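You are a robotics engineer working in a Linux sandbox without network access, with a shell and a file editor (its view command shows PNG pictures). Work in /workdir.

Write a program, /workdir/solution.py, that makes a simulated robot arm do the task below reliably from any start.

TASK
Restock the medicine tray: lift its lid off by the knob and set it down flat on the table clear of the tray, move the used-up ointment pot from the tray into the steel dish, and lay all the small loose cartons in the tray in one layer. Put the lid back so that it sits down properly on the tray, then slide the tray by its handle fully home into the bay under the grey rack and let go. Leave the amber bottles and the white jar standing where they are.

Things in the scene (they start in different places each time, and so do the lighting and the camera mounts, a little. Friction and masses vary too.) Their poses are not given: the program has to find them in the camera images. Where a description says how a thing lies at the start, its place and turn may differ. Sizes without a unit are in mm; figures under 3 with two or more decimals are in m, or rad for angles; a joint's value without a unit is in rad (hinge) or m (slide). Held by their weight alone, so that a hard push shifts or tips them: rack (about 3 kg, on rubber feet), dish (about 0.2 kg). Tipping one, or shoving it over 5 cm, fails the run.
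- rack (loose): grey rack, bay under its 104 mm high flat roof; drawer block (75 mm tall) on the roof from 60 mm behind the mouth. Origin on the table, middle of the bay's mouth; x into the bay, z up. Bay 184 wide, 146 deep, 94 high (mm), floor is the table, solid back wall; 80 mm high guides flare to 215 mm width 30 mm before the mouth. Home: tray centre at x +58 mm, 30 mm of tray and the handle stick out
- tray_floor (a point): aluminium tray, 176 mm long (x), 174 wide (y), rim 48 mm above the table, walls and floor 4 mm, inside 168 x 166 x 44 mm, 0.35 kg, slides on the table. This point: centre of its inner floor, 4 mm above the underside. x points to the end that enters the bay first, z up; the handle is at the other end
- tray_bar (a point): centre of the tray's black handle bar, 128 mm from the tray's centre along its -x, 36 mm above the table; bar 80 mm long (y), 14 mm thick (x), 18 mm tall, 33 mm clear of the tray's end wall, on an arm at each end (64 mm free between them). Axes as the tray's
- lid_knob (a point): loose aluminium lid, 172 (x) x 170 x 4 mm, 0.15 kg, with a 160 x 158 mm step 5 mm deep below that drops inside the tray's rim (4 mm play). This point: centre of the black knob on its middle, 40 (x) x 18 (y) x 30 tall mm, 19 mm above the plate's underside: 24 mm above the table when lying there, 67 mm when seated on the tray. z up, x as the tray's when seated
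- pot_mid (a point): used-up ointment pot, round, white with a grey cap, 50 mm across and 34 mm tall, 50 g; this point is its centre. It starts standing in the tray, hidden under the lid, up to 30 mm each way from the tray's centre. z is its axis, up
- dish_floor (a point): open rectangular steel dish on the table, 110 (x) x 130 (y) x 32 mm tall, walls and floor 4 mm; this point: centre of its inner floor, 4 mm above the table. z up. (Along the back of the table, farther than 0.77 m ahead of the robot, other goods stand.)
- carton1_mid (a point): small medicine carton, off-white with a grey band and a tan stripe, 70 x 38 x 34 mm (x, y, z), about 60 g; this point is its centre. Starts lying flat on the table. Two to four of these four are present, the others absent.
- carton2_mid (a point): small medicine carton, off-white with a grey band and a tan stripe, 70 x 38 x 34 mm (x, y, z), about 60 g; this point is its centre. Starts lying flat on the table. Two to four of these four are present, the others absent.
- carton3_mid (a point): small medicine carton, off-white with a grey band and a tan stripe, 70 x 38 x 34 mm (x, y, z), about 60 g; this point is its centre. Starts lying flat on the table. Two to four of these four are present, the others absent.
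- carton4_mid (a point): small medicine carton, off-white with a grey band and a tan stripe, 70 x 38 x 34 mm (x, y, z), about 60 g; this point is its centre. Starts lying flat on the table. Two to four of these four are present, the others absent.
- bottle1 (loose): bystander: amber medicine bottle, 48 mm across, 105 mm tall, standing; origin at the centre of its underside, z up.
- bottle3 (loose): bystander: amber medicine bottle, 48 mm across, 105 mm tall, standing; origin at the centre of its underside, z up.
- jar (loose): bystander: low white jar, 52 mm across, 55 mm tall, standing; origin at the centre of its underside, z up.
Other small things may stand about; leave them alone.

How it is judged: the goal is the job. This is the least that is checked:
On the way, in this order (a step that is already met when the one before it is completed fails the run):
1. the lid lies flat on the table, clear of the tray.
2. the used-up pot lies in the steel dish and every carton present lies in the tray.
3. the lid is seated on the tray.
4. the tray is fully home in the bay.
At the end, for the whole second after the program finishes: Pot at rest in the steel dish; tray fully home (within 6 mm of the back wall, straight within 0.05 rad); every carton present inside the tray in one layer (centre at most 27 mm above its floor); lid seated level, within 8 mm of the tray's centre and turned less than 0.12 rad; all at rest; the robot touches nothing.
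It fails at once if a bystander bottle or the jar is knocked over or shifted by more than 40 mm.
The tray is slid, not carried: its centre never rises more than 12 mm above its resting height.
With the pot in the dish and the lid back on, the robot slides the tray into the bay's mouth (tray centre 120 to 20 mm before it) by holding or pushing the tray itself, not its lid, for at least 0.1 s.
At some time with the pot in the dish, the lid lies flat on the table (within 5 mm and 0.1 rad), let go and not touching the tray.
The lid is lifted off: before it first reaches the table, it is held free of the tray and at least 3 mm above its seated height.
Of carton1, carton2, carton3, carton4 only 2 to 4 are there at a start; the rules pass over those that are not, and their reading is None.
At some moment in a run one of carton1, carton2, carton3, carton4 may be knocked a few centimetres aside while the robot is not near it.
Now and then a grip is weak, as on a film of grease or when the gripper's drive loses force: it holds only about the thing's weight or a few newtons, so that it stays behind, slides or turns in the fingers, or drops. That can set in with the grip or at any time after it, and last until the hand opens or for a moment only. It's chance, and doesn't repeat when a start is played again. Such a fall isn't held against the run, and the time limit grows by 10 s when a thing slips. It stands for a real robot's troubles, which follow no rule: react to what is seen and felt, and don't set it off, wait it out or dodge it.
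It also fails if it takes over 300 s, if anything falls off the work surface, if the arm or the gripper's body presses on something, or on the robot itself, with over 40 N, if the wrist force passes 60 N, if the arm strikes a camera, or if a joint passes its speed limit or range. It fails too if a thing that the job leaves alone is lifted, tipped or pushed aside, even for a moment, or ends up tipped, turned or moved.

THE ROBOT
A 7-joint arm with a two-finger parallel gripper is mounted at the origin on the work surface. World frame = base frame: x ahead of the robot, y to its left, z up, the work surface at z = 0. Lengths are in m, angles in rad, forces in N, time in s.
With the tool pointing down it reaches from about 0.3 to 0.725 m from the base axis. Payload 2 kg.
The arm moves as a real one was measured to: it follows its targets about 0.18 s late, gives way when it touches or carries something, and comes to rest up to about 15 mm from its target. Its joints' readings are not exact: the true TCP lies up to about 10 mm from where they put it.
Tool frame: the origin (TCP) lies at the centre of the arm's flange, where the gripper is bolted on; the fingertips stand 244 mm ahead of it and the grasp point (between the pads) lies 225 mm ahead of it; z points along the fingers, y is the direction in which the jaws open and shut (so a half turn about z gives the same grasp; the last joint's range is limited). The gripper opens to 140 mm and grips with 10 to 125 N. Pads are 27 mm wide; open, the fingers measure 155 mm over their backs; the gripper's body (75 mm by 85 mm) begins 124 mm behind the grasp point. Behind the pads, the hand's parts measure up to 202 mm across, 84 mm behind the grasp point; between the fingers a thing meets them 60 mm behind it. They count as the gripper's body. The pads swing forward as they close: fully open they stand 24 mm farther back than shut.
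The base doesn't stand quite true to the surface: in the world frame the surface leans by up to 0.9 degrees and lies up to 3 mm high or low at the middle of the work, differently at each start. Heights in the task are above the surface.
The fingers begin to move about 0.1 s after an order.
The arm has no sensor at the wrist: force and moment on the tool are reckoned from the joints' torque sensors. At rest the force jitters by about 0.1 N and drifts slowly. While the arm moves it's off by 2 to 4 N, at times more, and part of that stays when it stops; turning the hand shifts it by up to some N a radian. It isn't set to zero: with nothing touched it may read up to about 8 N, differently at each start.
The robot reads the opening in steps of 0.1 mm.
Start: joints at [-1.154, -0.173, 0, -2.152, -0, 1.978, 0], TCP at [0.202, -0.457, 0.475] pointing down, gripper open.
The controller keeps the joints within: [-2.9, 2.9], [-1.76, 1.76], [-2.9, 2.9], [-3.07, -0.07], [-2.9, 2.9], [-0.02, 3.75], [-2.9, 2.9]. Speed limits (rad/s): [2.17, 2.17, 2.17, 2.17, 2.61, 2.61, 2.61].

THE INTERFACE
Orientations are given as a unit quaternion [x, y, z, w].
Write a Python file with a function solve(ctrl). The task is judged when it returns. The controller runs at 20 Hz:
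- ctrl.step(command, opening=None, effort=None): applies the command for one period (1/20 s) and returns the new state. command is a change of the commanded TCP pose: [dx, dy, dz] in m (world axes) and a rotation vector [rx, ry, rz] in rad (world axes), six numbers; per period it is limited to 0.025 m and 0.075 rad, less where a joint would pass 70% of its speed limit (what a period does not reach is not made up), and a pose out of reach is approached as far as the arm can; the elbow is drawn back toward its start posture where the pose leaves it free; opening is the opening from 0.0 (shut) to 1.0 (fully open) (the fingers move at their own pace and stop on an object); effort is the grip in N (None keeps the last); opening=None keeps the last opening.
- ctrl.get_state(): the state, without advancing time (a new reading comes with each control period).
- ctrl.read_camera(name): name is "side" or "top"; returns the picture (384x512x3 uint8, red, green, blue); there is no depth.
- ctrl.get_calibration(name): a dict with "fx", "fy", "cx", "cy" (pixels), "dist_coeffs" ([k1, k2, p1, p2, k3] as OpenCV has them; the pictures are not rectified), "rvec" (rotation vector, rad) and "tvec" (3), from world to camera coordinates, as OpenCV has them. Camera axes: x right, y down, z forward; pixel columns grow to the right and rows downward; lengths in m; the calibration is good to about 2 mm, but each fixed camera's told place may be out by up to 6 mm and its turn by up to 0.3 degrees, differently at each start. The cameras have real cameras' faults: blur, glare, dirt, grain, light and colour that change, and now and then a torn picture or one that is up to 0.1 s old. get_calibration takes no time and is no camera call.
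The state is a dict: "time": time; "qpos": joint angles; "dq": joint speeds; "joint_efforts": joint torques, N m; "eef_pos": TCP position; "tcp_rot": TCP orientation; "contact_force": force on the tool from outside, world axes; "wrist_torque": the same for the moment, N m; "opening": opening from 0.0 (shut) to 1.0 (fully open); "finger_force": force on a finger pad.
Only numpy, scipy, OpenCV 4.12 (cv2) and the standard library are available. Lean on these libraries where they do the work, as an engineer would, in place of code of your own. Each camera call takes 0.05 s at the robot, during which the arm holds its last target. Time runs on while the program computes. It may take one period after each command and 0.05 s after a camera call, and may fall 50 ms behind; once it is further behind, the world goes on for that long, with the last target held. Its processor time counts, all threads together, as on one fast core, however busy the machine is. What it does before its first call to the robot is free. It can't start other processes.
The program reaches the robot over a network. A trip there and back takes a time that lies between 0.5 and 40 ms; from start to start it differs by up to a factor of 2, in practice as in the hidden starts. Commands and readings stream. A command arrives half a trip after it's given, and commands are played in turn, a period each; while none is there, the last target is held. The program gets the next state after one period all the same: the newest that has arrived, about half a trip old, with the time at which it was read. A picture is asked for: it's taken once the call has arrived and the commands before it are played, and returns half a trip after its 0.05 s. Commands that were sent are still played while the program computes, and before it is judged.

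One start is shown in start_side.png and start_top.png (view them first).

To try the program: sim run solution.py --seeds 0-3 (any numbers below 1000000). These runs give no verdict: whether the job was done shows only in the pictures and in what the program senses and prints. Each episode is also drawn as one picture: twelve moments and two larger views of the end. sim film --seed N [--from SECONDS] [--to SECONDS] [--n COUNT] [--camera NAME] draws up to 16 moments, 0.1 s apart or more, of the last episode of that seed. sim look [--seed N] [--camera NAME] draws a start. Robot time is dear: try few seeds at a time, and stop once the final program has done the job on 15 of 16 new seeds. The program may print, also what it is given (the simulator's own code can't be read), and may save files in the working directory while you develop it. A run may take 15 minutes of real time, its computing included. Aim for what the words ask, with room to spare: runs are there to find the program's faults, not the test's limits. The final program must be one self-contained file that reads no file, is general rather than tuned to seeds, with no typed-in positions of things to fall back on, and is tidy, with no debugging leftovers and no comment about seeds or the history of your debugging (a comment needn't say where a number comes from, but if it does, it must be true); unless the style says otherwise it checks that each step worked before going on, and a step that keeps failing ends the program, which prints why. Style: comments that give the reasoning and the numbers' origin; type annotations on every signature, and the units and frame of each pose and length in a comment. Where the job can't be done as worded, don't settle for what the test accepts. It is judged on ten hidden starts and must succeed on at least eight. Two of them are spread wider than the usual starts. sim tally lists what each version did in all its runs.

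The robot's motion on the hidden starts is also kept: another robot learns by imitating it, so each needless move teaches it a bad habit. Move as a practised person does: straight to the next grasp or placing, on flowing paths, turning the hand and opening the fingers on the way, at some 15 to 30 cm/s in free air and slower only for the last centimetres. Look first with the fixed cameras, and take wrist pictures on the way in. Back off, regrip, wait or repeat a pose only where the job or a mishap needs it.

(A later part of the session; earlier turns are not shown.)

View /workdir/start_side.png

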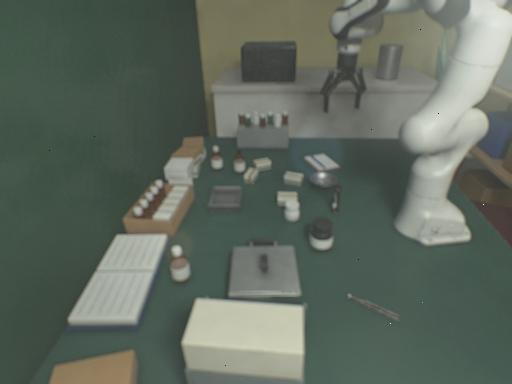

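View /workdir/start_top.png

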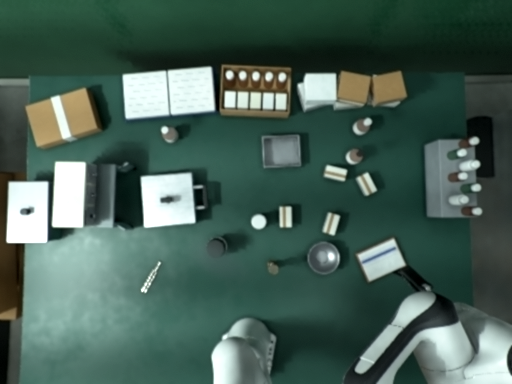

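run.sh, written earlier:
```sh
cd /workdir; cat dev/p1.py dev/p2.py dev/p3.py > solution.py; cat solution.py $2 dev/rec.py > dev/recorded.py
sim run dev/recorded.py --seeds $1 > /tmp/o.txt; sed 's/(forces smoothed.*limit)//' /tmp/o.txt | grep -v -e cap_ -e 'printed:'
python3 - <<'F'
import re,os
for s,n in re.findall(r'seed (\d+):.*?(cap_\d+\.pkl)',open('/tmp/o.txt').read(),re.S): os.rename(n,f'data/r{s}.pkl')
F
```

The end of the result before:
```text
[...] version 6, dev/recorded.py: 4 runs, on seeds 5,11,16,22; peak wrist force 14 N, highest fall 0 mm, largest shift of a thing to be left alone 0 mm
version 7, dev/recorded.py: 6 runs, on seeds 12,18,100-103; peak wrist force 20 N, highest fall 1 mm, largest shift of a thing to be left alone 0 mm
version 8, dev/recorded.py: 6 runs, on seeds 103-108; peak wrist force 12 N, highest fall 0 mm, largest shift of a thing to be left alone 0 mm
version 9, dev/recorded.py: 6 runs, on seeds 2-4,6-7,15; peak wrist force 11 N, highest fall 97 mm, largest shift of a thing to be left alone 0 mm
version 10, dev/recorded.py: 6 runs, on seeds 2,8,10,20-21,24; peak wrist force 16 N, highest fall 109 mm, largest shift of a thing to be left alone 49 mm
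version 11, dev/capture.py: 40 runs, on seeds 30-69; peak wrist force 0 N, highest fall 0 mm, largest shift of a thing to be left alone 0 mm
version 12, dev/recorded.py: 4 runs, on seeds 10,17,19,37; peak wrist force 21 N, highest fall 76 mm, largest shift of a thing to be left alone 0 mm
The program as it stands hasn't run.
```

```bash
cd /workdir && ls; sim tally --help 2>&1 | head; PYTHONPATH=dev python3 - <<'E'
import pickle,cv2,numpy as np
ims=[]
for s in (2,8,20,21,24,10):
    d=pickle.load(open(f'data/r{s}.pkl','rb')); T=[p for p in d['pics'] if p['name']=='top']
    a,b=T[0]['rgb'],T[-1]['rgb']
    o=np.hstack([a,b])[20:330,:,::-1].copy(); ims.append(cv2.putText(o,str(s),(3,20),0,.7,(0,255,255),2))
cv2.imwrite('/tmp/m0.png',np.vstack([np.hstack(ims[i:i+2]) for i in (0,2,4)]))
E
```

View /tmp/m0.png

```text
data
dev
pics
solution.py
start_side.png
start_top.png
usage: sim tally [-h] [program]

positional arguments:
  program

options:
  -h, --help  show this help message and exit
Traceback (most recent call last):
  File "<stdin>", line 1, in <module>
ModuleNotFoundError: No module named 'cv2'
```

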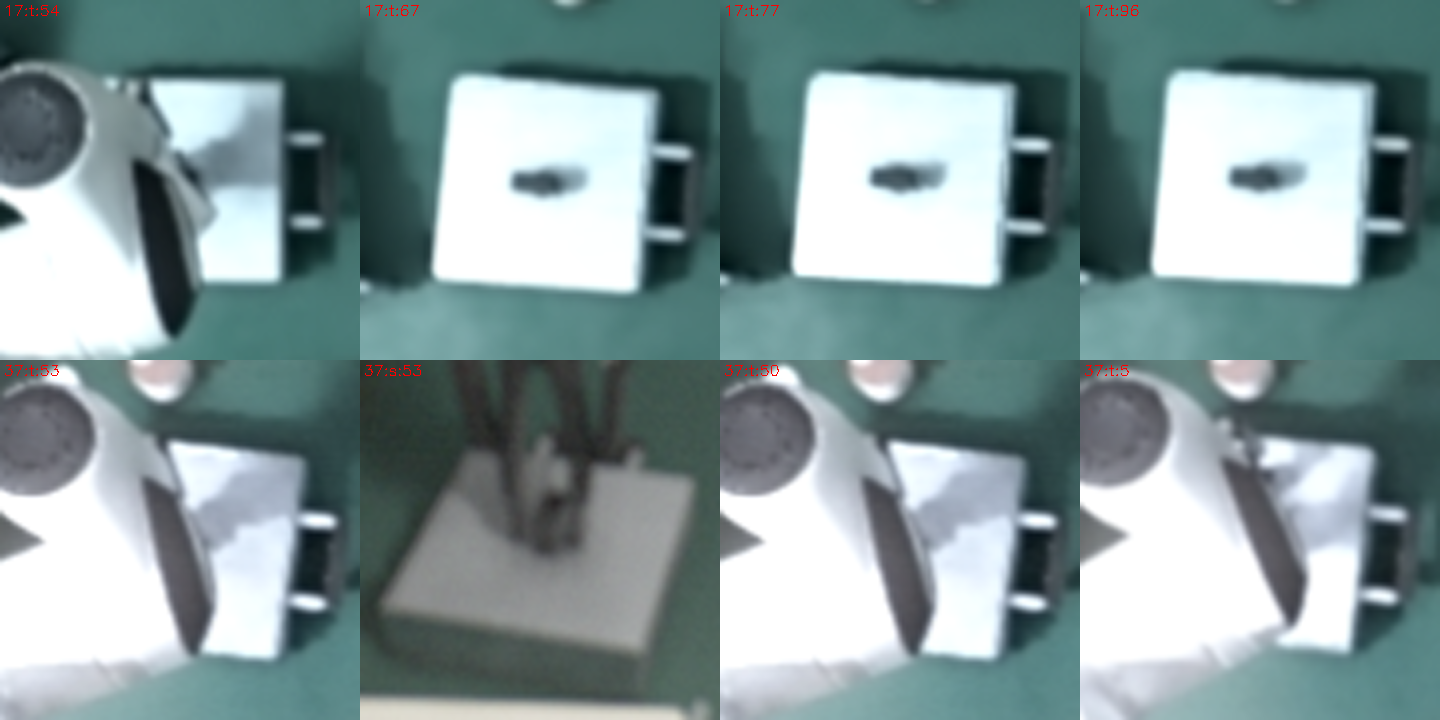

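```bash
cd /workdir && ls pics | tail -60 | tr '\n' ' '; cd dev; python3 - <<'E'
import pickle,cv2,numpy as np
ims=[]
for s in (2,8,20,21,24,10):
    d=pickle.load(open(f'../data/r{s}.pkl','rb')); T=[p for p in d['pics'] if p['name']=='top']
    a,b=T[0]['rgb'],T[-1]['rgb']
    o=np.hstack([a[:,60:460],b[:,60:460]])[40:350,:,::-1].copy(); ims.append(cv2.putText(o,str(s),(3,20),0,.7,(0,255,255),2))
cv2.imwrite('/tmp/m0.png',np.vstack([np.hstack(ims[i:i+2]) for i in (0,2,4)]))
E
```

View /tmp/m0.png

```text
film_36_1.png film_36_11.png film_36_9.png film_40_11.png film_40_16.png film_40_22.png film_40_5.png film_46_100.png film_46_101.png film_46_102.png film_46_103.png film_46_12.png film_46_18.png film_52_103.png film_52_104.png film_52_105.png film_52_106.png film_52_107.png film_52_108.png film_58_15.png film_58_2.png film_58_3.png film_58_4.png film_58_6.png film_58_7.png film_64_10.png film_64_2.png film_64_20.png film_64_21.png film_64_24.png film_64_8.png look_1.png look_10.png look_11.png look_12.png look_13.png look_14.png look_15.png look_16.png look_17.png look_18.png look_19.png look_2.png look_20.png look_21.png look_22.png look_23.png look_24.png look_25.png look_26.png look_27.png look_28.png look_3.png look_4.png look_5.png look_6.png look_7.png look_8.png look_9.png part_0_103.png
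```

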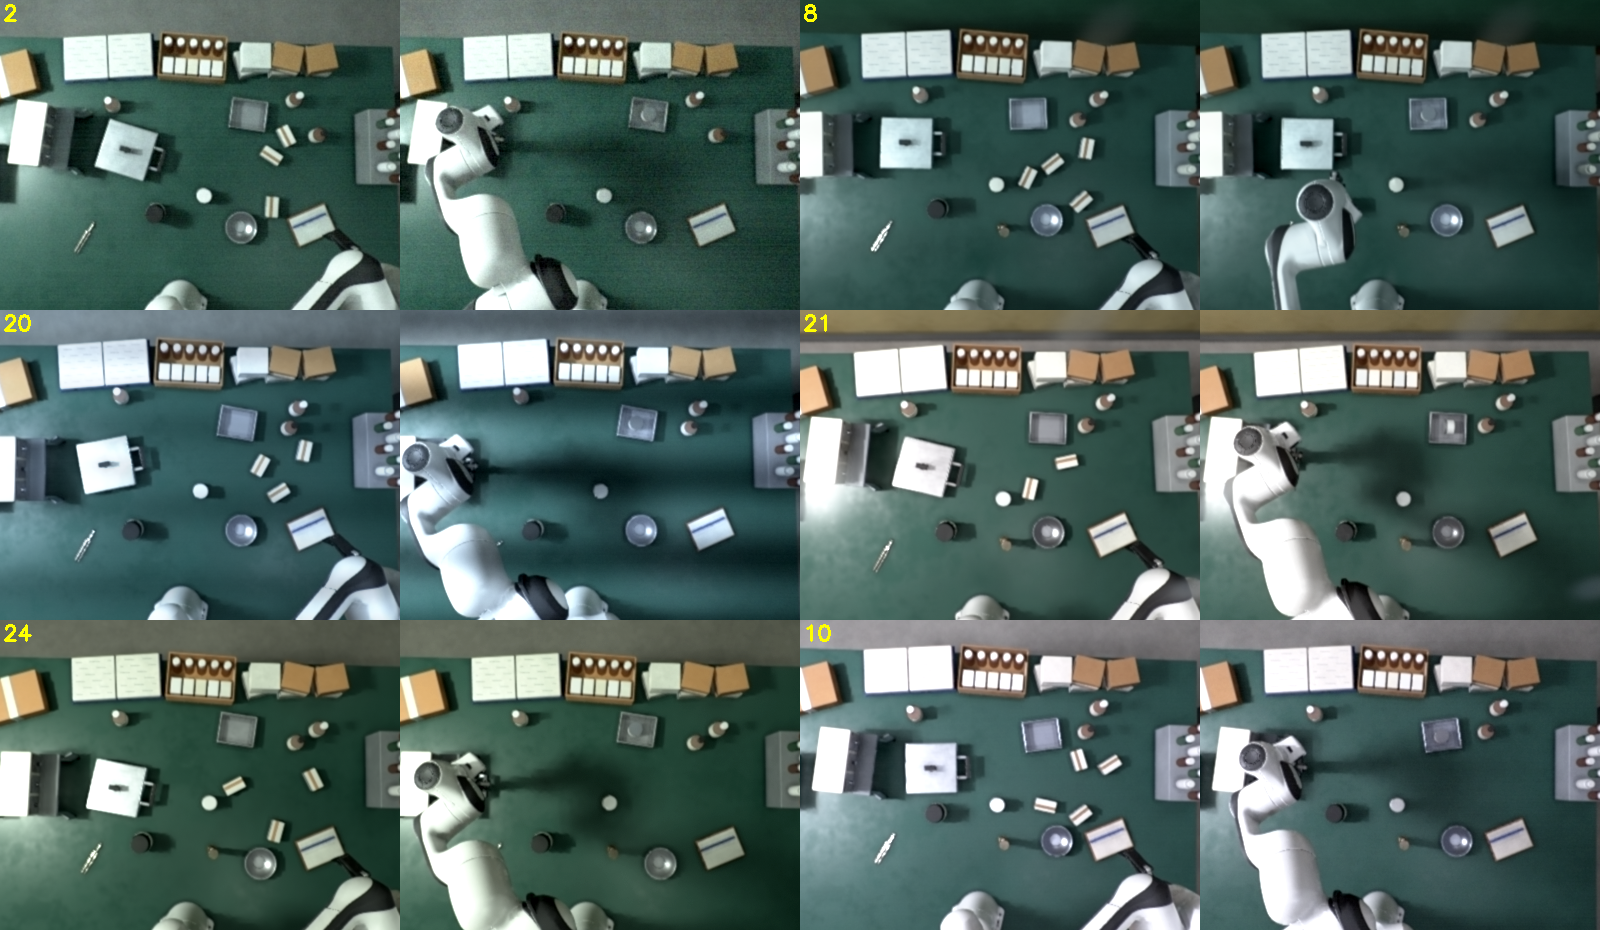

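```bash
cd /workdir/dev; python3 - <<'E'
import pickle,cv2,numpy as np
rows=[]
for s in (2,8,20,21,24):
    d=pickle.load(open(f'../data/r{s}.pkl','rb')); T=[p for p in d['pics'] if p['name']=='top']
    idx=sorted(set(np.linspace(0,len(T)-5,5).round().astype(int))|{len(T)-4,len(T)-3,len(T)-2,len(T)-1})
    rows.append(np.hstack([cv2.putText(T[i]['rgb'][110:340,60:270,::-1].copy(),'%d %.0f'%(s,T[i]['state']['time']),(3,14),0,.5,(0,255,255),1) for i in idx]))
cv2.imwrite('/tmp/m0.png',np.vstack(rows))
E
```

View /tmp/m0.png

```bash
grep -rl "left alone" /tmp/bash_jobs.*/*/stdout | xargs ls -t | head -20 | xargs grep -h "left alone" | grep -v '^version' | head -40; head -c 1500 /tmp/o.txt
```

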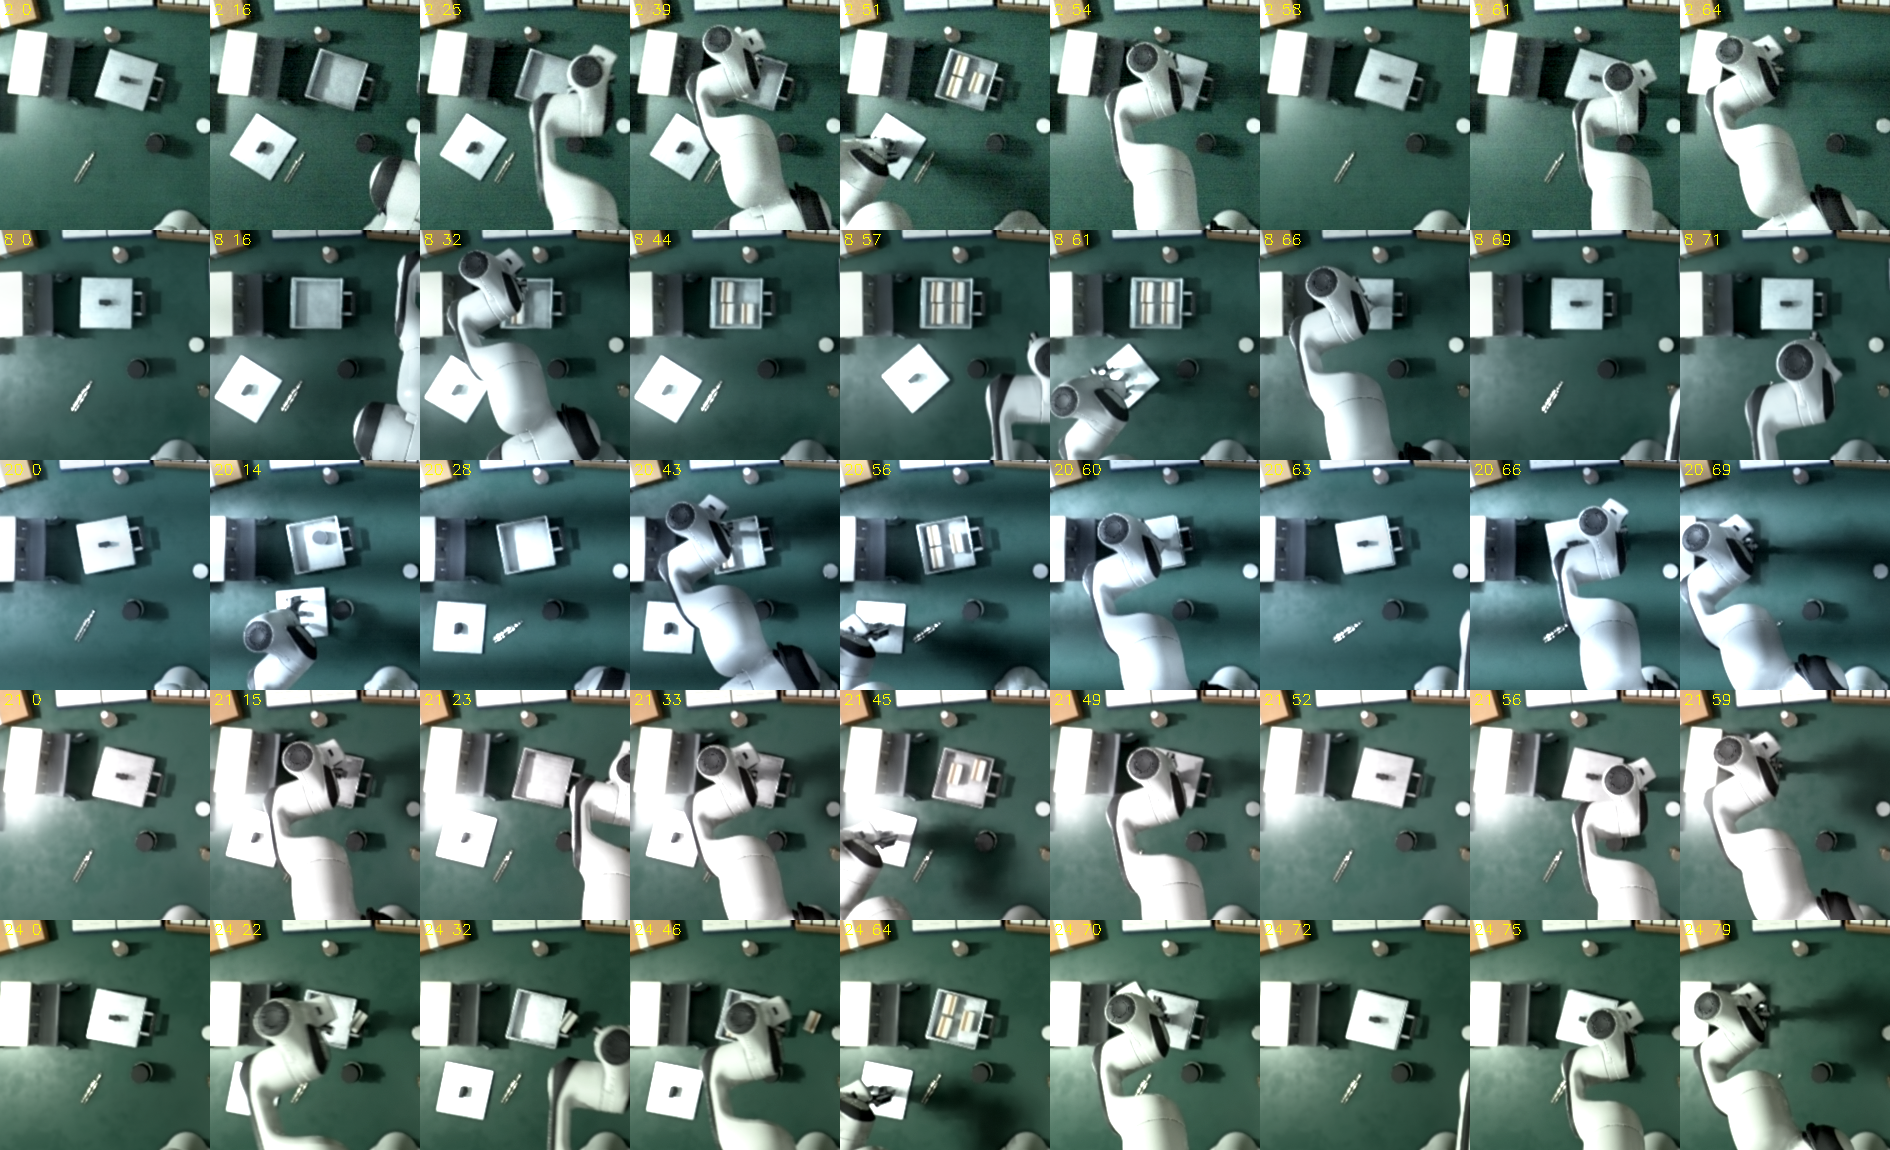

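```text
    """The things that are to be left alone, as maps on the TABLE grid."""
seed 10: ran (79.28 s, 0.43 s of it while the program computed)
  peaks (forces smoothed over 0.04 s; joint_speed as a share of its limit): {'wrist_N': 9.47, 'joint_speed': 0.53}
  printed:
    27.2 s: a carton in the tray is in the way and is laid again
    SEAT True [-0.3313 -2.8876]
    done: the tray is restocked and home
    e! 2/3.7 | H! 2/3.3 | e 2/0.7 | H! 1/-1.6 | e 1/2.5 | H! 1/3.1 | e 1/1.9 | e 1/2.8 | H! 0/-1.6 | e 1/1.8 | H! 0/-2.6 | e 1/1.1 | H! 1/-3.1 | e 1/2.4 | H! 1/-1.1 | e! 0/2.8 | H! 1/-0.3 | e 1/1.3
    end [-1.1 -0.5] 0.0 eye [-1.  5. -4. -2.  1.  1. -6. 11. -5.] weak [20]
    cap_62129627.pkl
seed 17: ran (97.46 s, 0.57 s of it while the program computed)
  peaks (forces smoothed over 0.04 s; joint_speed as a share of its limit): {'wrist_N': 21.06, 'joint_speed': 0.38}
  printed:
    35.2 s, moving a carton: it stood on end and had to be tipped over
    SEAT False [-1.2633  4.628 ]
    62.3 s, sliding the tray home: the back wall was not felt, 42 mm from home
    71.7 s, sliding the tray home: the back wall was not felt, 34 mm from home
    81.2 s, sliding the tray home: the back wall was not felt, 33 mm from home
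    90.8 s, sliding the tray home: the back wall was not felt, 33 mm from home
    stopped: sliding the tray home failed 4 times
    e! 1/5.3 | H! 2/1.6 | e 1/0.3 | H! 0/-2.3 | e 0/1.8 | H! 1/0.3 | e 1/2.2 | H! 0/2.5 | e 0/0.5 | H! 2/4.6 | e! 1/0.6 | H! 3/0.1 | e 1/0.0 | e 1/-0.3 | e 1/-0.3 | e 1/-0.3
    end [-538.8  169.4] 0.003 eye [-7.  5.
grep: data: Is a directory
grep: pics: Is a directory
grep: dev: Is a directory
```

```bash
cd /workdir; sim film --seed 20 --from 6 --to 19 --n 16 --camera top
```

```text
picture: /workdir/pics/part_1_20.png
```

View /workdir/pics/part_1_20.png

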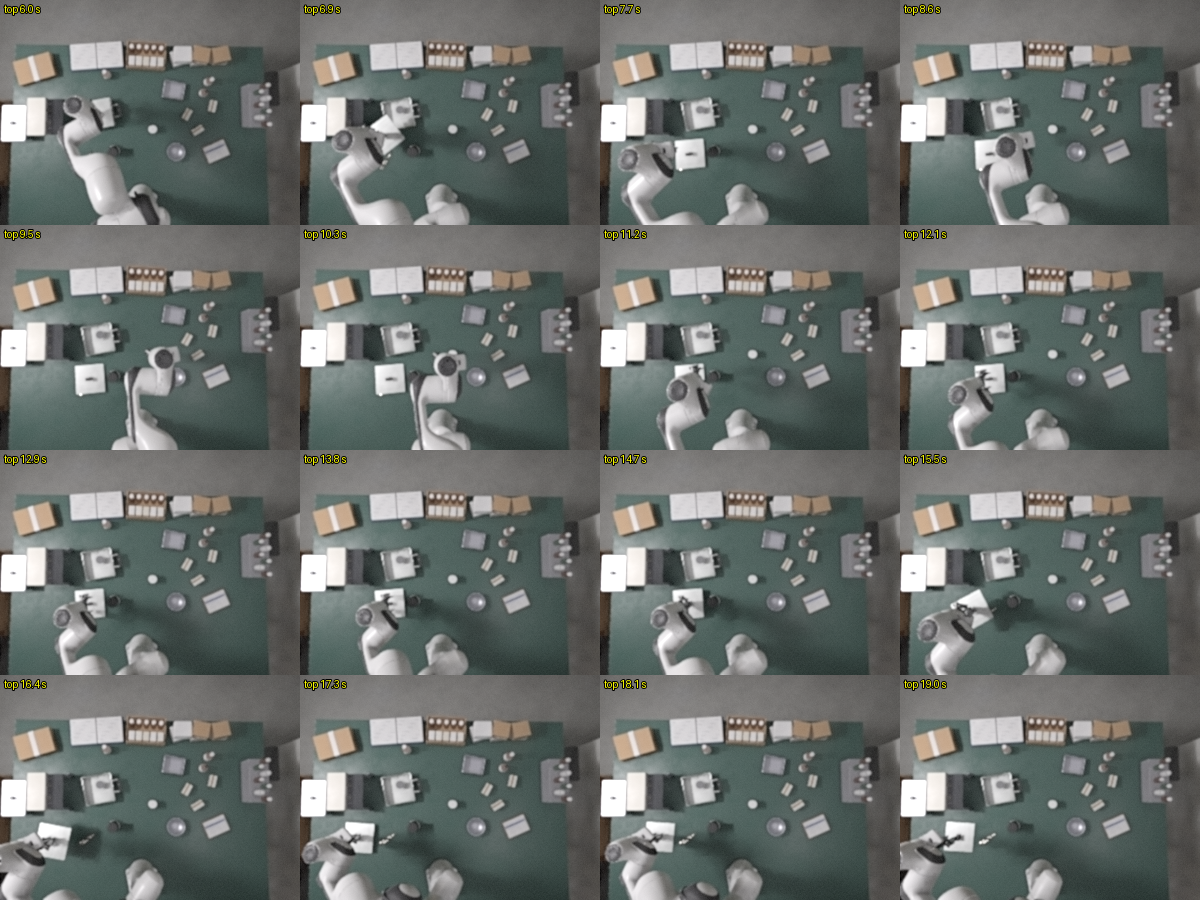

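```bash
cd /workdir/dev; python3 - <<'E'
import pickle,numpy as np
np.set_printoptions(precision=0,suppress=True,linewidth=260)
for s in (17,10,19,37,24,21,20,2,15,7,4,6,3,108,107,105,106,103,104):
    d=pickle.load(open(f'../data/r{s}.pkl','rb')); L=d['log']
    g=[i for i,l in enumerate(L) if .009<l[5]['opening']*.14<.0145 and l[5]['finger_force']>.5 and l[1][2]<.04 and l[5]['time']>35]
    if not g: continue
    g=np.array(g); segs=[x for x in np.split(g,np.where(np.diff(g)>1)[0]+1) if len(x)>20]
    r=d['pics'][-1]['rack']; inw=np.array([np.cos(r[2]),np.sin(r[2]),0])
    for x in segs[:2]:
        F=np.array([L[i][5]['contact_force'] for i in x]); u=np.median([L[i][5]['contact_force'] for i in range(x[0]-7,x[0]+1)],0)
        dr=-(F-u)@inw; la=np.array([L[i][2][:3] for i in x])@inw*1e3
        print(s,'D',' '.join('%2.0f'%v for v in dr[:70])); print(s,'L',' '.join('%2.0f'%v for v in la[:70]))
E
```

```text
17 D -4  2  1  0  1  2  3  3  4  3  3  0  1 -0  1  1  0 11  7  9 10 12 13 11 12 12 10 11  9  9  9 10  9 10  9  9  9 18 18 21 21 20 15 10  8  5  3  2  0 -1 -2 -3 -4 -3 -2 -2 -3 -3 -1 -1 -1 -1 -2 -3 -1 -3 -1 -2 -1 -2
17 L -0  0  0 -0  0  1  2  3  4  5  5  4  2  1  0 -0 -1 -0  0  5 10 15 18 20 21 20 18 16 14 12 10  9  9  8  8  7  6  5  8 13  0 -0 -0  0 -0 -1 -4 -7 -10 -12 -15 -17 -18 -19 -19 -18 -17 -14 -12 -10 -9 -8 -8 -7 -7 -7 -6 -6 -5 -5
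17 D -5  2  0  0  1  2  2  3  3  3  3  2  0 -0  2  1  1  1  1  2  0  3  1  3  2  1  2  2  8 10 10  9  5  2 -2 -3 -3 -3 -2 -2 -0 -3 -1 -2 -1 -3 -3 -2 -4 -3 -2 -3 -3 -2 -2 -3 -2 -1 -2 -3 -2 -1 -2 -1 -2 -2 -3 -2 -3 -2
17 L -2 -1 -1 -1 -1 -0  1  3  4  5  5  4  3  2  1  0 -0 -0  0  1  1  1  1  1  1  1  1  2  3  5  0 -0 -0 -0 -1 -3 -5 -7 -8 -7 -6 -4 -3 -1 -0  0 -0 -1 -2 -3 -3 -2 -1 -0  0  1  0 -0 -1 -1 -1 -1 -0  0  1  1  1  1 -0 -1
10 D  0 -1 -0  1  2  3  3  3  3  3  3  2  1  1  2  1  1  2  2  0  3  2  2  3  2  1  2  1  1 -0  3  2  2  2  1  1  1 -0  0  1  2  2  3  3  3  2  0  1  1  2  3  4  5  6  7  9  7
10 L -0 -0 -0 -0  0  1  2  3  4  4  3  1  0 -1 -1 -2 -1 -1  0  1  2  2  2  2  2  1  1  0 -0 -0 -0 -0 -0 -0  0 -0 -0 -1 -2 -3 -3 -2 -1  0  1  2  2  2  1  0 -0 -0  1  3  4  0 -0
19 D  0 -1 -1 -1  1  1  3  3  3  4  3  2 -0  0 -0  2  1  1  1  1  1  3  1  0  2  1  2  2  2  2  2  2  1  2  1  2 -0  1 -0  1  0  0  1  1  2  3  3  2  3  2  0  2  3  4  6  7  8  7
19 L -1 -1 -1 -0  0  1  3  6  7  7  6  4  2  1 -0 -1 -1 -0  0  1  1  1  1  1  1  0  0 -0 -0 -0 -0 -0  0  0  0 -0 -0 -1 -3 -3 -4 -3 -2 -1  1  2  2  2  2  1 -0 -1 -1  0  2  3  0 -0
37 D -0 -0 -1  0  1  2  3  4  1  2  0  1  1  2 -0  0  1 -0  2  2  2  2  2  1  1  2  1  1  1  1  1  2  3  0  1  1  1  2  1 -1  1  0  2  2  3  2  3  2  2  2  3  2  6  4  5  6  7  8  6
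37 L -1 -0 -0 -0  0  1  3  5  5  5  4  2  1  0  0  1  1  1  2  2  2  2  1  0 -0 -0 -0  0  0  0  0  0  0  0  0  0  1  1  0 -0 -1 -2 -2 -2 -1  0  2  3  3  4  3  3  2  2  4  5  6  0 -0
24 D -0 -0  0  1  3  3  3  2  3  2  1  1  2  2  2  4  2  2  3  2  2  1  0  1  2  2  2  2  2  1  2  2  2  2  2  1  1  1  2  1  2  3  4  3  2  2  3  3  2  2  2  5  5  5  7  8  8  7
24 L -1 -1 -1 -1 -0  1  2  3  4  4  3  1  0 -0 -0  0  1  2  3  3  2  1 -0 -1 -1 -1 -1 -0  0  1  1  1  1  1  1  1  0 -1 -2 -3 -3 -2 -1  1  2  3  3  4  3  2  2  1  1  2  4  5  0 -0
21 D  0 -1 -1  0  1  2  4  1  1  1  2  0  0  1  1  3  3  2  0  1  2  1  1 -1 -0  1  0  1  1  1  2  1 -0  1  0  0 -0  1  0 -1  1  1  1  2  2  1  1  2  1  1  5  5  5  6  7  8  7
21 L -1 -1 -1 -1 -0  1  2  3  3  3  2  1  0  0  0  1  1  2  2  2  2  1  1  0 -0 -0 -1 -1 -0  0  1  1  1  1  0  0 -1 -1 -2 -3 -2 -2 -1  1  2  3  3  3  2  1  0  0  2  3  5  0 -0
20 D -1 -1 -1 -0  1  2  4  3  3  2  2  2  1 -1  0  1 -1  0  0  2  1  2  1  0  1  2  2  0  1  1  1  2  2  1  1  1 -0  0  0 -0  0  0  1  1  2  2  2  2  2  1  0  3  3  5  6  7  8  6
20 L -1 -1 -1 -1 -0  1  2  4  4  4  3  1 -0 -2 -2 -2 -2 -1 -0  1  2  2  2  2  2  1  1  0 -0 -0 -0 -0 -0 -0 -0 -0 -0 -0 -1 -2 -3 -3 -2 -1 -0  1  2  2  2  2  1 -0  1  3  4  5  0 -0
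2 D  0  1  1  1  2  1  2  3  5  2  1  2  1  0  2  2  1  1  2  2  2  1  2  0  1  1  2  2  2  0  2  1  3  2  1  1  0  0 -1 -0 -0  1 -0  1  1  1  1  1  2  2  6  6  6  6  8  9  7
2 L -1 -1 -1 -1 -1 -0  1  2  3  3  3  2  1  1  1  1  1  2  2  2  2  1  1  0 -0 -0 -0 -0 -0 -0  0  0  0  0  0  0 -0 -1 -2 -3 -3 -2 -1  0  1  2  2  2  1  0 -0 -1  1  2  4  0 -0
15 D -0  0 -0  1  1  3  2  3  2  2  2  1  0  2  1  1  1  2  2  0  2  1  2  2  2  1  0  1  0  2  2  1  2  1 -1 -1  1  1  1  2  3  3  2  2  2  3  2  1  7  4  5  6  8  9  8
15 L -1 -1 -0 -0  0  1  2  4  4  4  3  2  1  0 -0 -0 -0  0  0  1  1  1  1  1  0  0  0  0 -0  0  0  0  0  0 -0 -1 -2 -3 -3 -3 -2 -1  0  1  2  2  2  1  0 -0  2  3  5  0 -0
7 D -0 -0  0  1  3  2  5  4  2  2  1  0  0  1  1 -0  0  3  2  2  2  2  2  2  1 -0  1  3  2  2  2  2  1  2  3  1  1 -0 -1  1  1  0  0  2  3  2  2  2  1  2  4  4  5  7  8  8
7 L  0 -0 -0 -0  0  2  3  4  5  5  4  2  0 -1 -2 -2 -2 -1 -0  0  1  1  1  1  0  0 -0 -0 -0 -0 -0 -0 -0 -0 -0 -0 -1 -1 -2 -3 -3 -2 -1  0  1  2  2  2  1  1 -0  1  2  3  0 -0
4 D -1  0 -0 -0  3  3  3  3  4  2  2  2  2  2  4  3  1  3  4  2  2  2  3  2  2  2  2  2  2  3  2  3  2  3  2  0  0  1  2  2  3  3  3  4  3  3  2  2  1  2  3  6  7  8  9 10  8
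4 L -0 -1 -0  0  1  2  3  5  6  5  4  3  3  2  2  2  2  2  2  2  1  1  0 -0 -0 -0 -0  0  0  0  0  0  0  0  0 -0 -1 -2 -3 -4 -3 -2 -1  1  2  3  3  2  1  0 -1 -0  1  3  4  0 -0
6 D -0 -1  0  2  2  4  4  5  3  2  2  3  3  2  2  4  3  1  1  2  4  3  2  1  2  3  2  2  3  3  3  2  2  1  1  1  3  3  3  3  4  3  3  2  3  8  5  5  6  8  9  8
6 L  0  0  0  0  1  2  3  4  5  5  5  4  4  3  3  2  1  1  1  0  0  0  0  0  0  0  0  0  0  0  0 -0 -0 -1 -2 -3 -3 -2 -1  0  2  2  3  2  1  0 -0  1  3  4  0 -0
3 D  6  0 -0 -1  0  1  3  3  4  2  3  2  2  1  2  2  1  1  1  3  2  2  2  2  2  2  3  3  3 -0  1  1  1  2  2  3  3  1  2  2  1  1  1  2  2  3  3  3  5  2  2  2  2  5  5  6  7  9  8
3 L -1 -0 -0 -0 -0  0  1  3  4  5  5  4  3  3  2  2  2  2  2  2  2  2  1  1  1  1  1  1  1  0  0 -0  0  0  1  1  1  1  0 -0 -2 -3 -4 -4 -3 -2 -1  1  2  3  3  2  1  0  1  2  4  0 -0
108 D  0 -1  0  1  3  3  4  3  3  2  1  0 -0 -0 -1  1  2  1  1  2  1  1  2  1  0  1  2  0  2  1  1  3  2  1  2  3  1  1  1 -0  0  1  0  2  2  2  2  1  2  3  3  2  8  5  6  6  7  8  8
108 L -0 -0 -0  0  1  2  3  5  6  6  5  3  2  0 -1 -2 -1 -1 -0  1  2  3  3  3  3  2  1  1  0  0 -0 -0 -0  0  0  0  0 -0 -0 -1 -2 -3 -4 -3 -2 -1  1  2  3  3  2  1 -0 -1  1  2  4  0 -0
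107 D  0  1  1  1  2  3  2  3  1  1  1 -0  1  2  2  2  2  1  2  1  3  2  1  2  0  2  1  2  2  2  2  2  2  2  2  3  2 -1  1 -0  1 -0  1  0  1  2  2  3  2  3  2  1  5  4  6  6  8  9  7
107 L -1 -1 -1 -1 -1  1  2  3  3  3  1 -0 -2 -3 -3 -2 -2 -1  1  2  2  3  3  3  2  2  1  1  1  0  0  0  0  0  1  1  1  1  0 -1 -2 -3 -3 -2 -1  0  2  2  3  2  2  1  0 -0  1  3  4  0 -0
105 D  4 -1 -1 -1 -1  1  3  4  3  3  1  1  1 -0 -1 -0  2  1  2  1  0  1 -0  2  0  2  1  2  1  0  3  1  1  1  1  2  1 -1 -1 -1  1  1  1  1  2  3  2  2  1  1  1 -0  4  3  3  3  4  5  6  7  6
105 L  0 -0 -0 -0 -0  0  2  3  5  6  6  5  4  3  1  0 -0 -0 -0  0  1  2  2  3  3  3  2  2  1  0 -0 -0 -0  0  1  1  1  0 -1 -2 -3 -3 -2 -0  1  2  3  3  3  2  0 -1 -2 -1  0  2  3  5  6  0 -0
106 D -3  1  1  1  1  3  4  4  5  5  3  3  3  3  2  3  4  4  4  3  3  3  3  2  3  3  3  4  3  4  3  3  1  2  1  2  2  2  3  3  4  4  5  5  4  4  4  9  7  7  8  9 11 10
106 L -0 -0 -0 -0 -0  0  1  3  6  7  8  7  5  4  2  1  1  1  1  2  2  1  1  1  1  1  1  1  0  0  0  0  0  0 -1 -2 -3 -3 -3 -2  0  2  3  4  4  3  2  1 -0  2  3  4  0 -0
103 D  0 -0 -1  1  1  3  3  3  3  3  3  2  2  2  2  2  1  2  2  2  2  2  2  2  2  2  3  2  4  1  4  2  2  1 -1  1  1  0  1  3  3  4  3  3  3  2  2  1  7  5  4  5  6  8  9  6
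103 L  0 -0 -0 -0  0  1  3  4  5  6  5  4  2  1 -1 -2 -2 -2 -1  0  2  2  3  3  2  1  1  0 -0  0  0  1  1  1  0 -1 -2 -3 -3 -2 -1  1  2  2  3  2  2  1  0 -0  1  3  4  6  0 -0
104 D -0 -0 -0  1  3  4  4  3  3  3  2  3  2  2  1  2  2  2  3  3  3  2  3  2  2  1  1  4  3  3  3  2  3  2  2  0  0  2  1  3  3  3  2  3  3  1  2  3  1  1  2  3  7  6  7  7  9  9  7
104 L -0 -1 -1 -0  0  1  3  4  5  5  4  3  2  1  1  0  1  1  1  1  1  1  1  0 -0 -0  0  0  1  1  1  0 -0 -0 -0 -0 -0 -1 -1 -2 -2 -2 -1  0  1  2  3  3  2  1  0 -0 -1 -1  1  2  4  0 -0
```

```bash
cd /workdir/dev; python3 - <<'E'
from ed import sub
sub('p3.py',
"""            extra = drags[-1] - np.median(drags[:steered])
            stalled = arm.lateness[:3] @ inward > 0.003
            if stalled and extra > (5 if index >= steered else 10):  # far less than would shove the rack
                break
""",
"""            # As logged, free sliding strays up to 4 N from its usual drag, and 9 N more on a guide's
            # tip turns the rack. While steering, a graze of a single period is let pass.
            drag, limit = (drags[-1], 5) if index >= steered else (min(drags[-2:]), 6)
            stalled = arm.lateness[:3] @ inward > 0.003 and drag - np.median(drags[:steered]) > limit
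            if stalled:
                break
""",
"""        if not stalled or abs(short) > 0.02:
""",
"""        if not stalled or not -0.025 < short < 0.012:  # a weak grip lets the hand go on past the bar
""",
"""        fit = self.top.fit(self.rack, RACK_EDGES[0])
        if quality(fit) > 0.75:
            self.rack = fit.pose
        return False
""",
"""        with suppress(Failure):  # a jam may have turned the rack; if it is hidden, the old pose stands
            self.rack = find_rack(self.top, self.side, self.tray)
        return False
""",
"(-0.004, 0)))","(-0.006, 0)))",
'''        """Rub the lid round a loop about the hand pose seat (as read) until it drops in."""''',
'''        """Rub the lid round a loop about the hand pose seat (as read) until it drops in.

        The loop is a little wider than the lid's play; aiming low presses with a few newtons."""''',
"""        carton, fingers = (np.where(slots[:, 2:] > 0, size[1::-1], size[:2]) / 2 for size in (CARTON, FINGERS_ON_CARTON))
""",
"""        carton, fingers = (np.where(slots[:, 2:] > 0, size[1::-1], size[:2]) / 2
                           for size in (CARTON, FINGERS_ON_CARTON))  # half sizes, tray frame
""",
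"""        poses = [np.append(fit.pose[:2], hand[3] + wrapped(fit.pose[2] + turn - hand[3], np.pi)) for turn in (0, np.pi / 2)]
""",
"""        # The plate is all but square, so the knob has to tell which way it is turned.
        poses = [np.append(fit.pose[:2], hand[3] + wrapped(fit.pose[2] + turn - hand[3], np.pi))
                 for turn in (0, np.pi / 2)]
""",
"""        arm, gap = self.arm, 0.072
""",
"""        arm, gap = self.arm, 0.072  # wide, as the arm's offset may not have been learnt yet
""",
"""CARTON_ON_END = (CARTON[1], CARTON[2], CARTON[0])
""","""CARTON_ON_END = (CARTON[1], CARTON[2], CARTON[0])  # sizes as they may lie after a fall
""")
sub('p2.py',
"""PERIOD = 0.05
""","""PERIOD = 0.05  # s, of the controller
""",
"""STROKE = 0.140
""","""STROKE = 0.140  # between the pads when fully open
""",
'''        """Spend one period on the way to a hand pose (by default the last one)."""''',
'''        """Spend one period on the way to a hand pose (by default the last one).

        Left to itself the arm stops up to 15 mm short, so the error is fed back. The gains were
        tuned on the model of springs and friction above."""''')
sub('p1.py',
"""are handled, and heights are found by touch.
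""","""are handled, and heights are found by touch.

Sizes and limits come from the task unless a comment says otherwise. Thresholds on pictures and
forces were chosen from recorded pictures and moves of this robot; margins are judgement.
""",
"from copy import copy\n","from contextlib import suppress\nfrom copy import copy\n",
"""    lid_far, tray_far = (edges[:, 3:5] @ toward < -0.7 * np.hypot(*toward) for edges in (LID_SEATED_EDGES, TRAY_EDGES))
""","""    lid_far, tray_far = (edges[:, 3:5] @ toward < -0.7 * np.hypot(*toward)
                         for edges in (LID_SEATED_EDGES, TRAY_EDGES))
""",
"""LID_SEATED_EDGES = outline(LID, LID_TOP_SEATED)
""","""# Edge models, each in its thing's own frame, with z above the table.
LID_SEATED_EDGES = outline(LID, LID_TOP_SEATED)
""")
E
cd ..; cat dev/p1.py dev/p2.py dev/p3.py > solution.py; python3 - <<'E'
import ast,re
s=open('solution.py').read(); t=ast.parse(s)
for n in ast.walk(t):
    if isinstance(n,ast.FunctionDef):
        if n.returns is None or any(a.annotation is None and a.arg!='self' for a in n.args.args): print('annot',n.name)
        names=[x for x in ast.walk(n) if isinstance(x,ast.Name)]
        ld={x.id for x in names if isinstance(x.ctx,ast.Load)}
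        for v in ({x.id for x in names}|{a.arg for a in n.args.args})-ld-{'_'}: print('unused local',n.name,v)
    if isinstance(n,ast.Lambda): print('lambda',n.lineno)
defs={n.name for n in ast.walk(t) if isinstance(n,(ast.FunctionDef,ast.ClassDef))}|{n.id for n in ast.walk(t) if isinstance(n,ast.Name)}|{n.attr for n in ast.walk(t) if isinstance(n,ast.Attribute) and isinstance(n.ctx,ast.Store)}|{a.name for n in ast.walk(t) if isinstance(n,ast.ImportFrom) for a in n.names}
import builtins
print([d for d in defs if len(re.findall(r'\b'+d+r'\b',s))<2 and not hasattr(builtins,d)])
print(max(map(len,s.split('\n'))), re.findall(r'.*\bseed.*',s))
E
bash dev/run.sh 17 dev/inject.py
```

```text
['linear_sum_assignment', 'annotations']
121 ['        seeds = cv2.erode(bare.astype(np.uint8), None, iterations=2) > 0', '        joined = np.bincount(labels[seeds & smooth], minlength=labels.max() + 1) > 20']
seed 17: ran (85.22 s, 0.65 s of it while the program computed)
  peaks : {'wrist_N': 12.85, 'joint_speed': 0.37}
    41.0 s, moving a carton: it stood on end and had to be tipped over
    SEAT False [-0.6979  4.2896]
    67.4 s, sliding the tray home: the back wall was not felt, 171 mm from home
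    74.0 s, sliding the tray home: the back wall was not felt, 166 mm from home
    done: the tray is restocked and home
    e! 1/5.3 | H! 2/1.6 | e 1/0.3 | H! 1/2.5 | e 0/1.8 | H! 4/8.6 | e 1/2.2 | H! 2/35.3 | H! 2/5.5 | e 1/1.7 | H! 2/-1.4 | e! 1/0.9 | H! 3/-0.5 | e 1/-0.0 | e 1/-0.3 | e 2/-0.3
    end [-1.6 -0.4] -0.003 eye [ -4.   3.  -0.   3.   9.   9.  -6.   0. -10.] weak [12]
seed 17 drawn, picture: /workdir/pics/film_109_17.png
1 run
```

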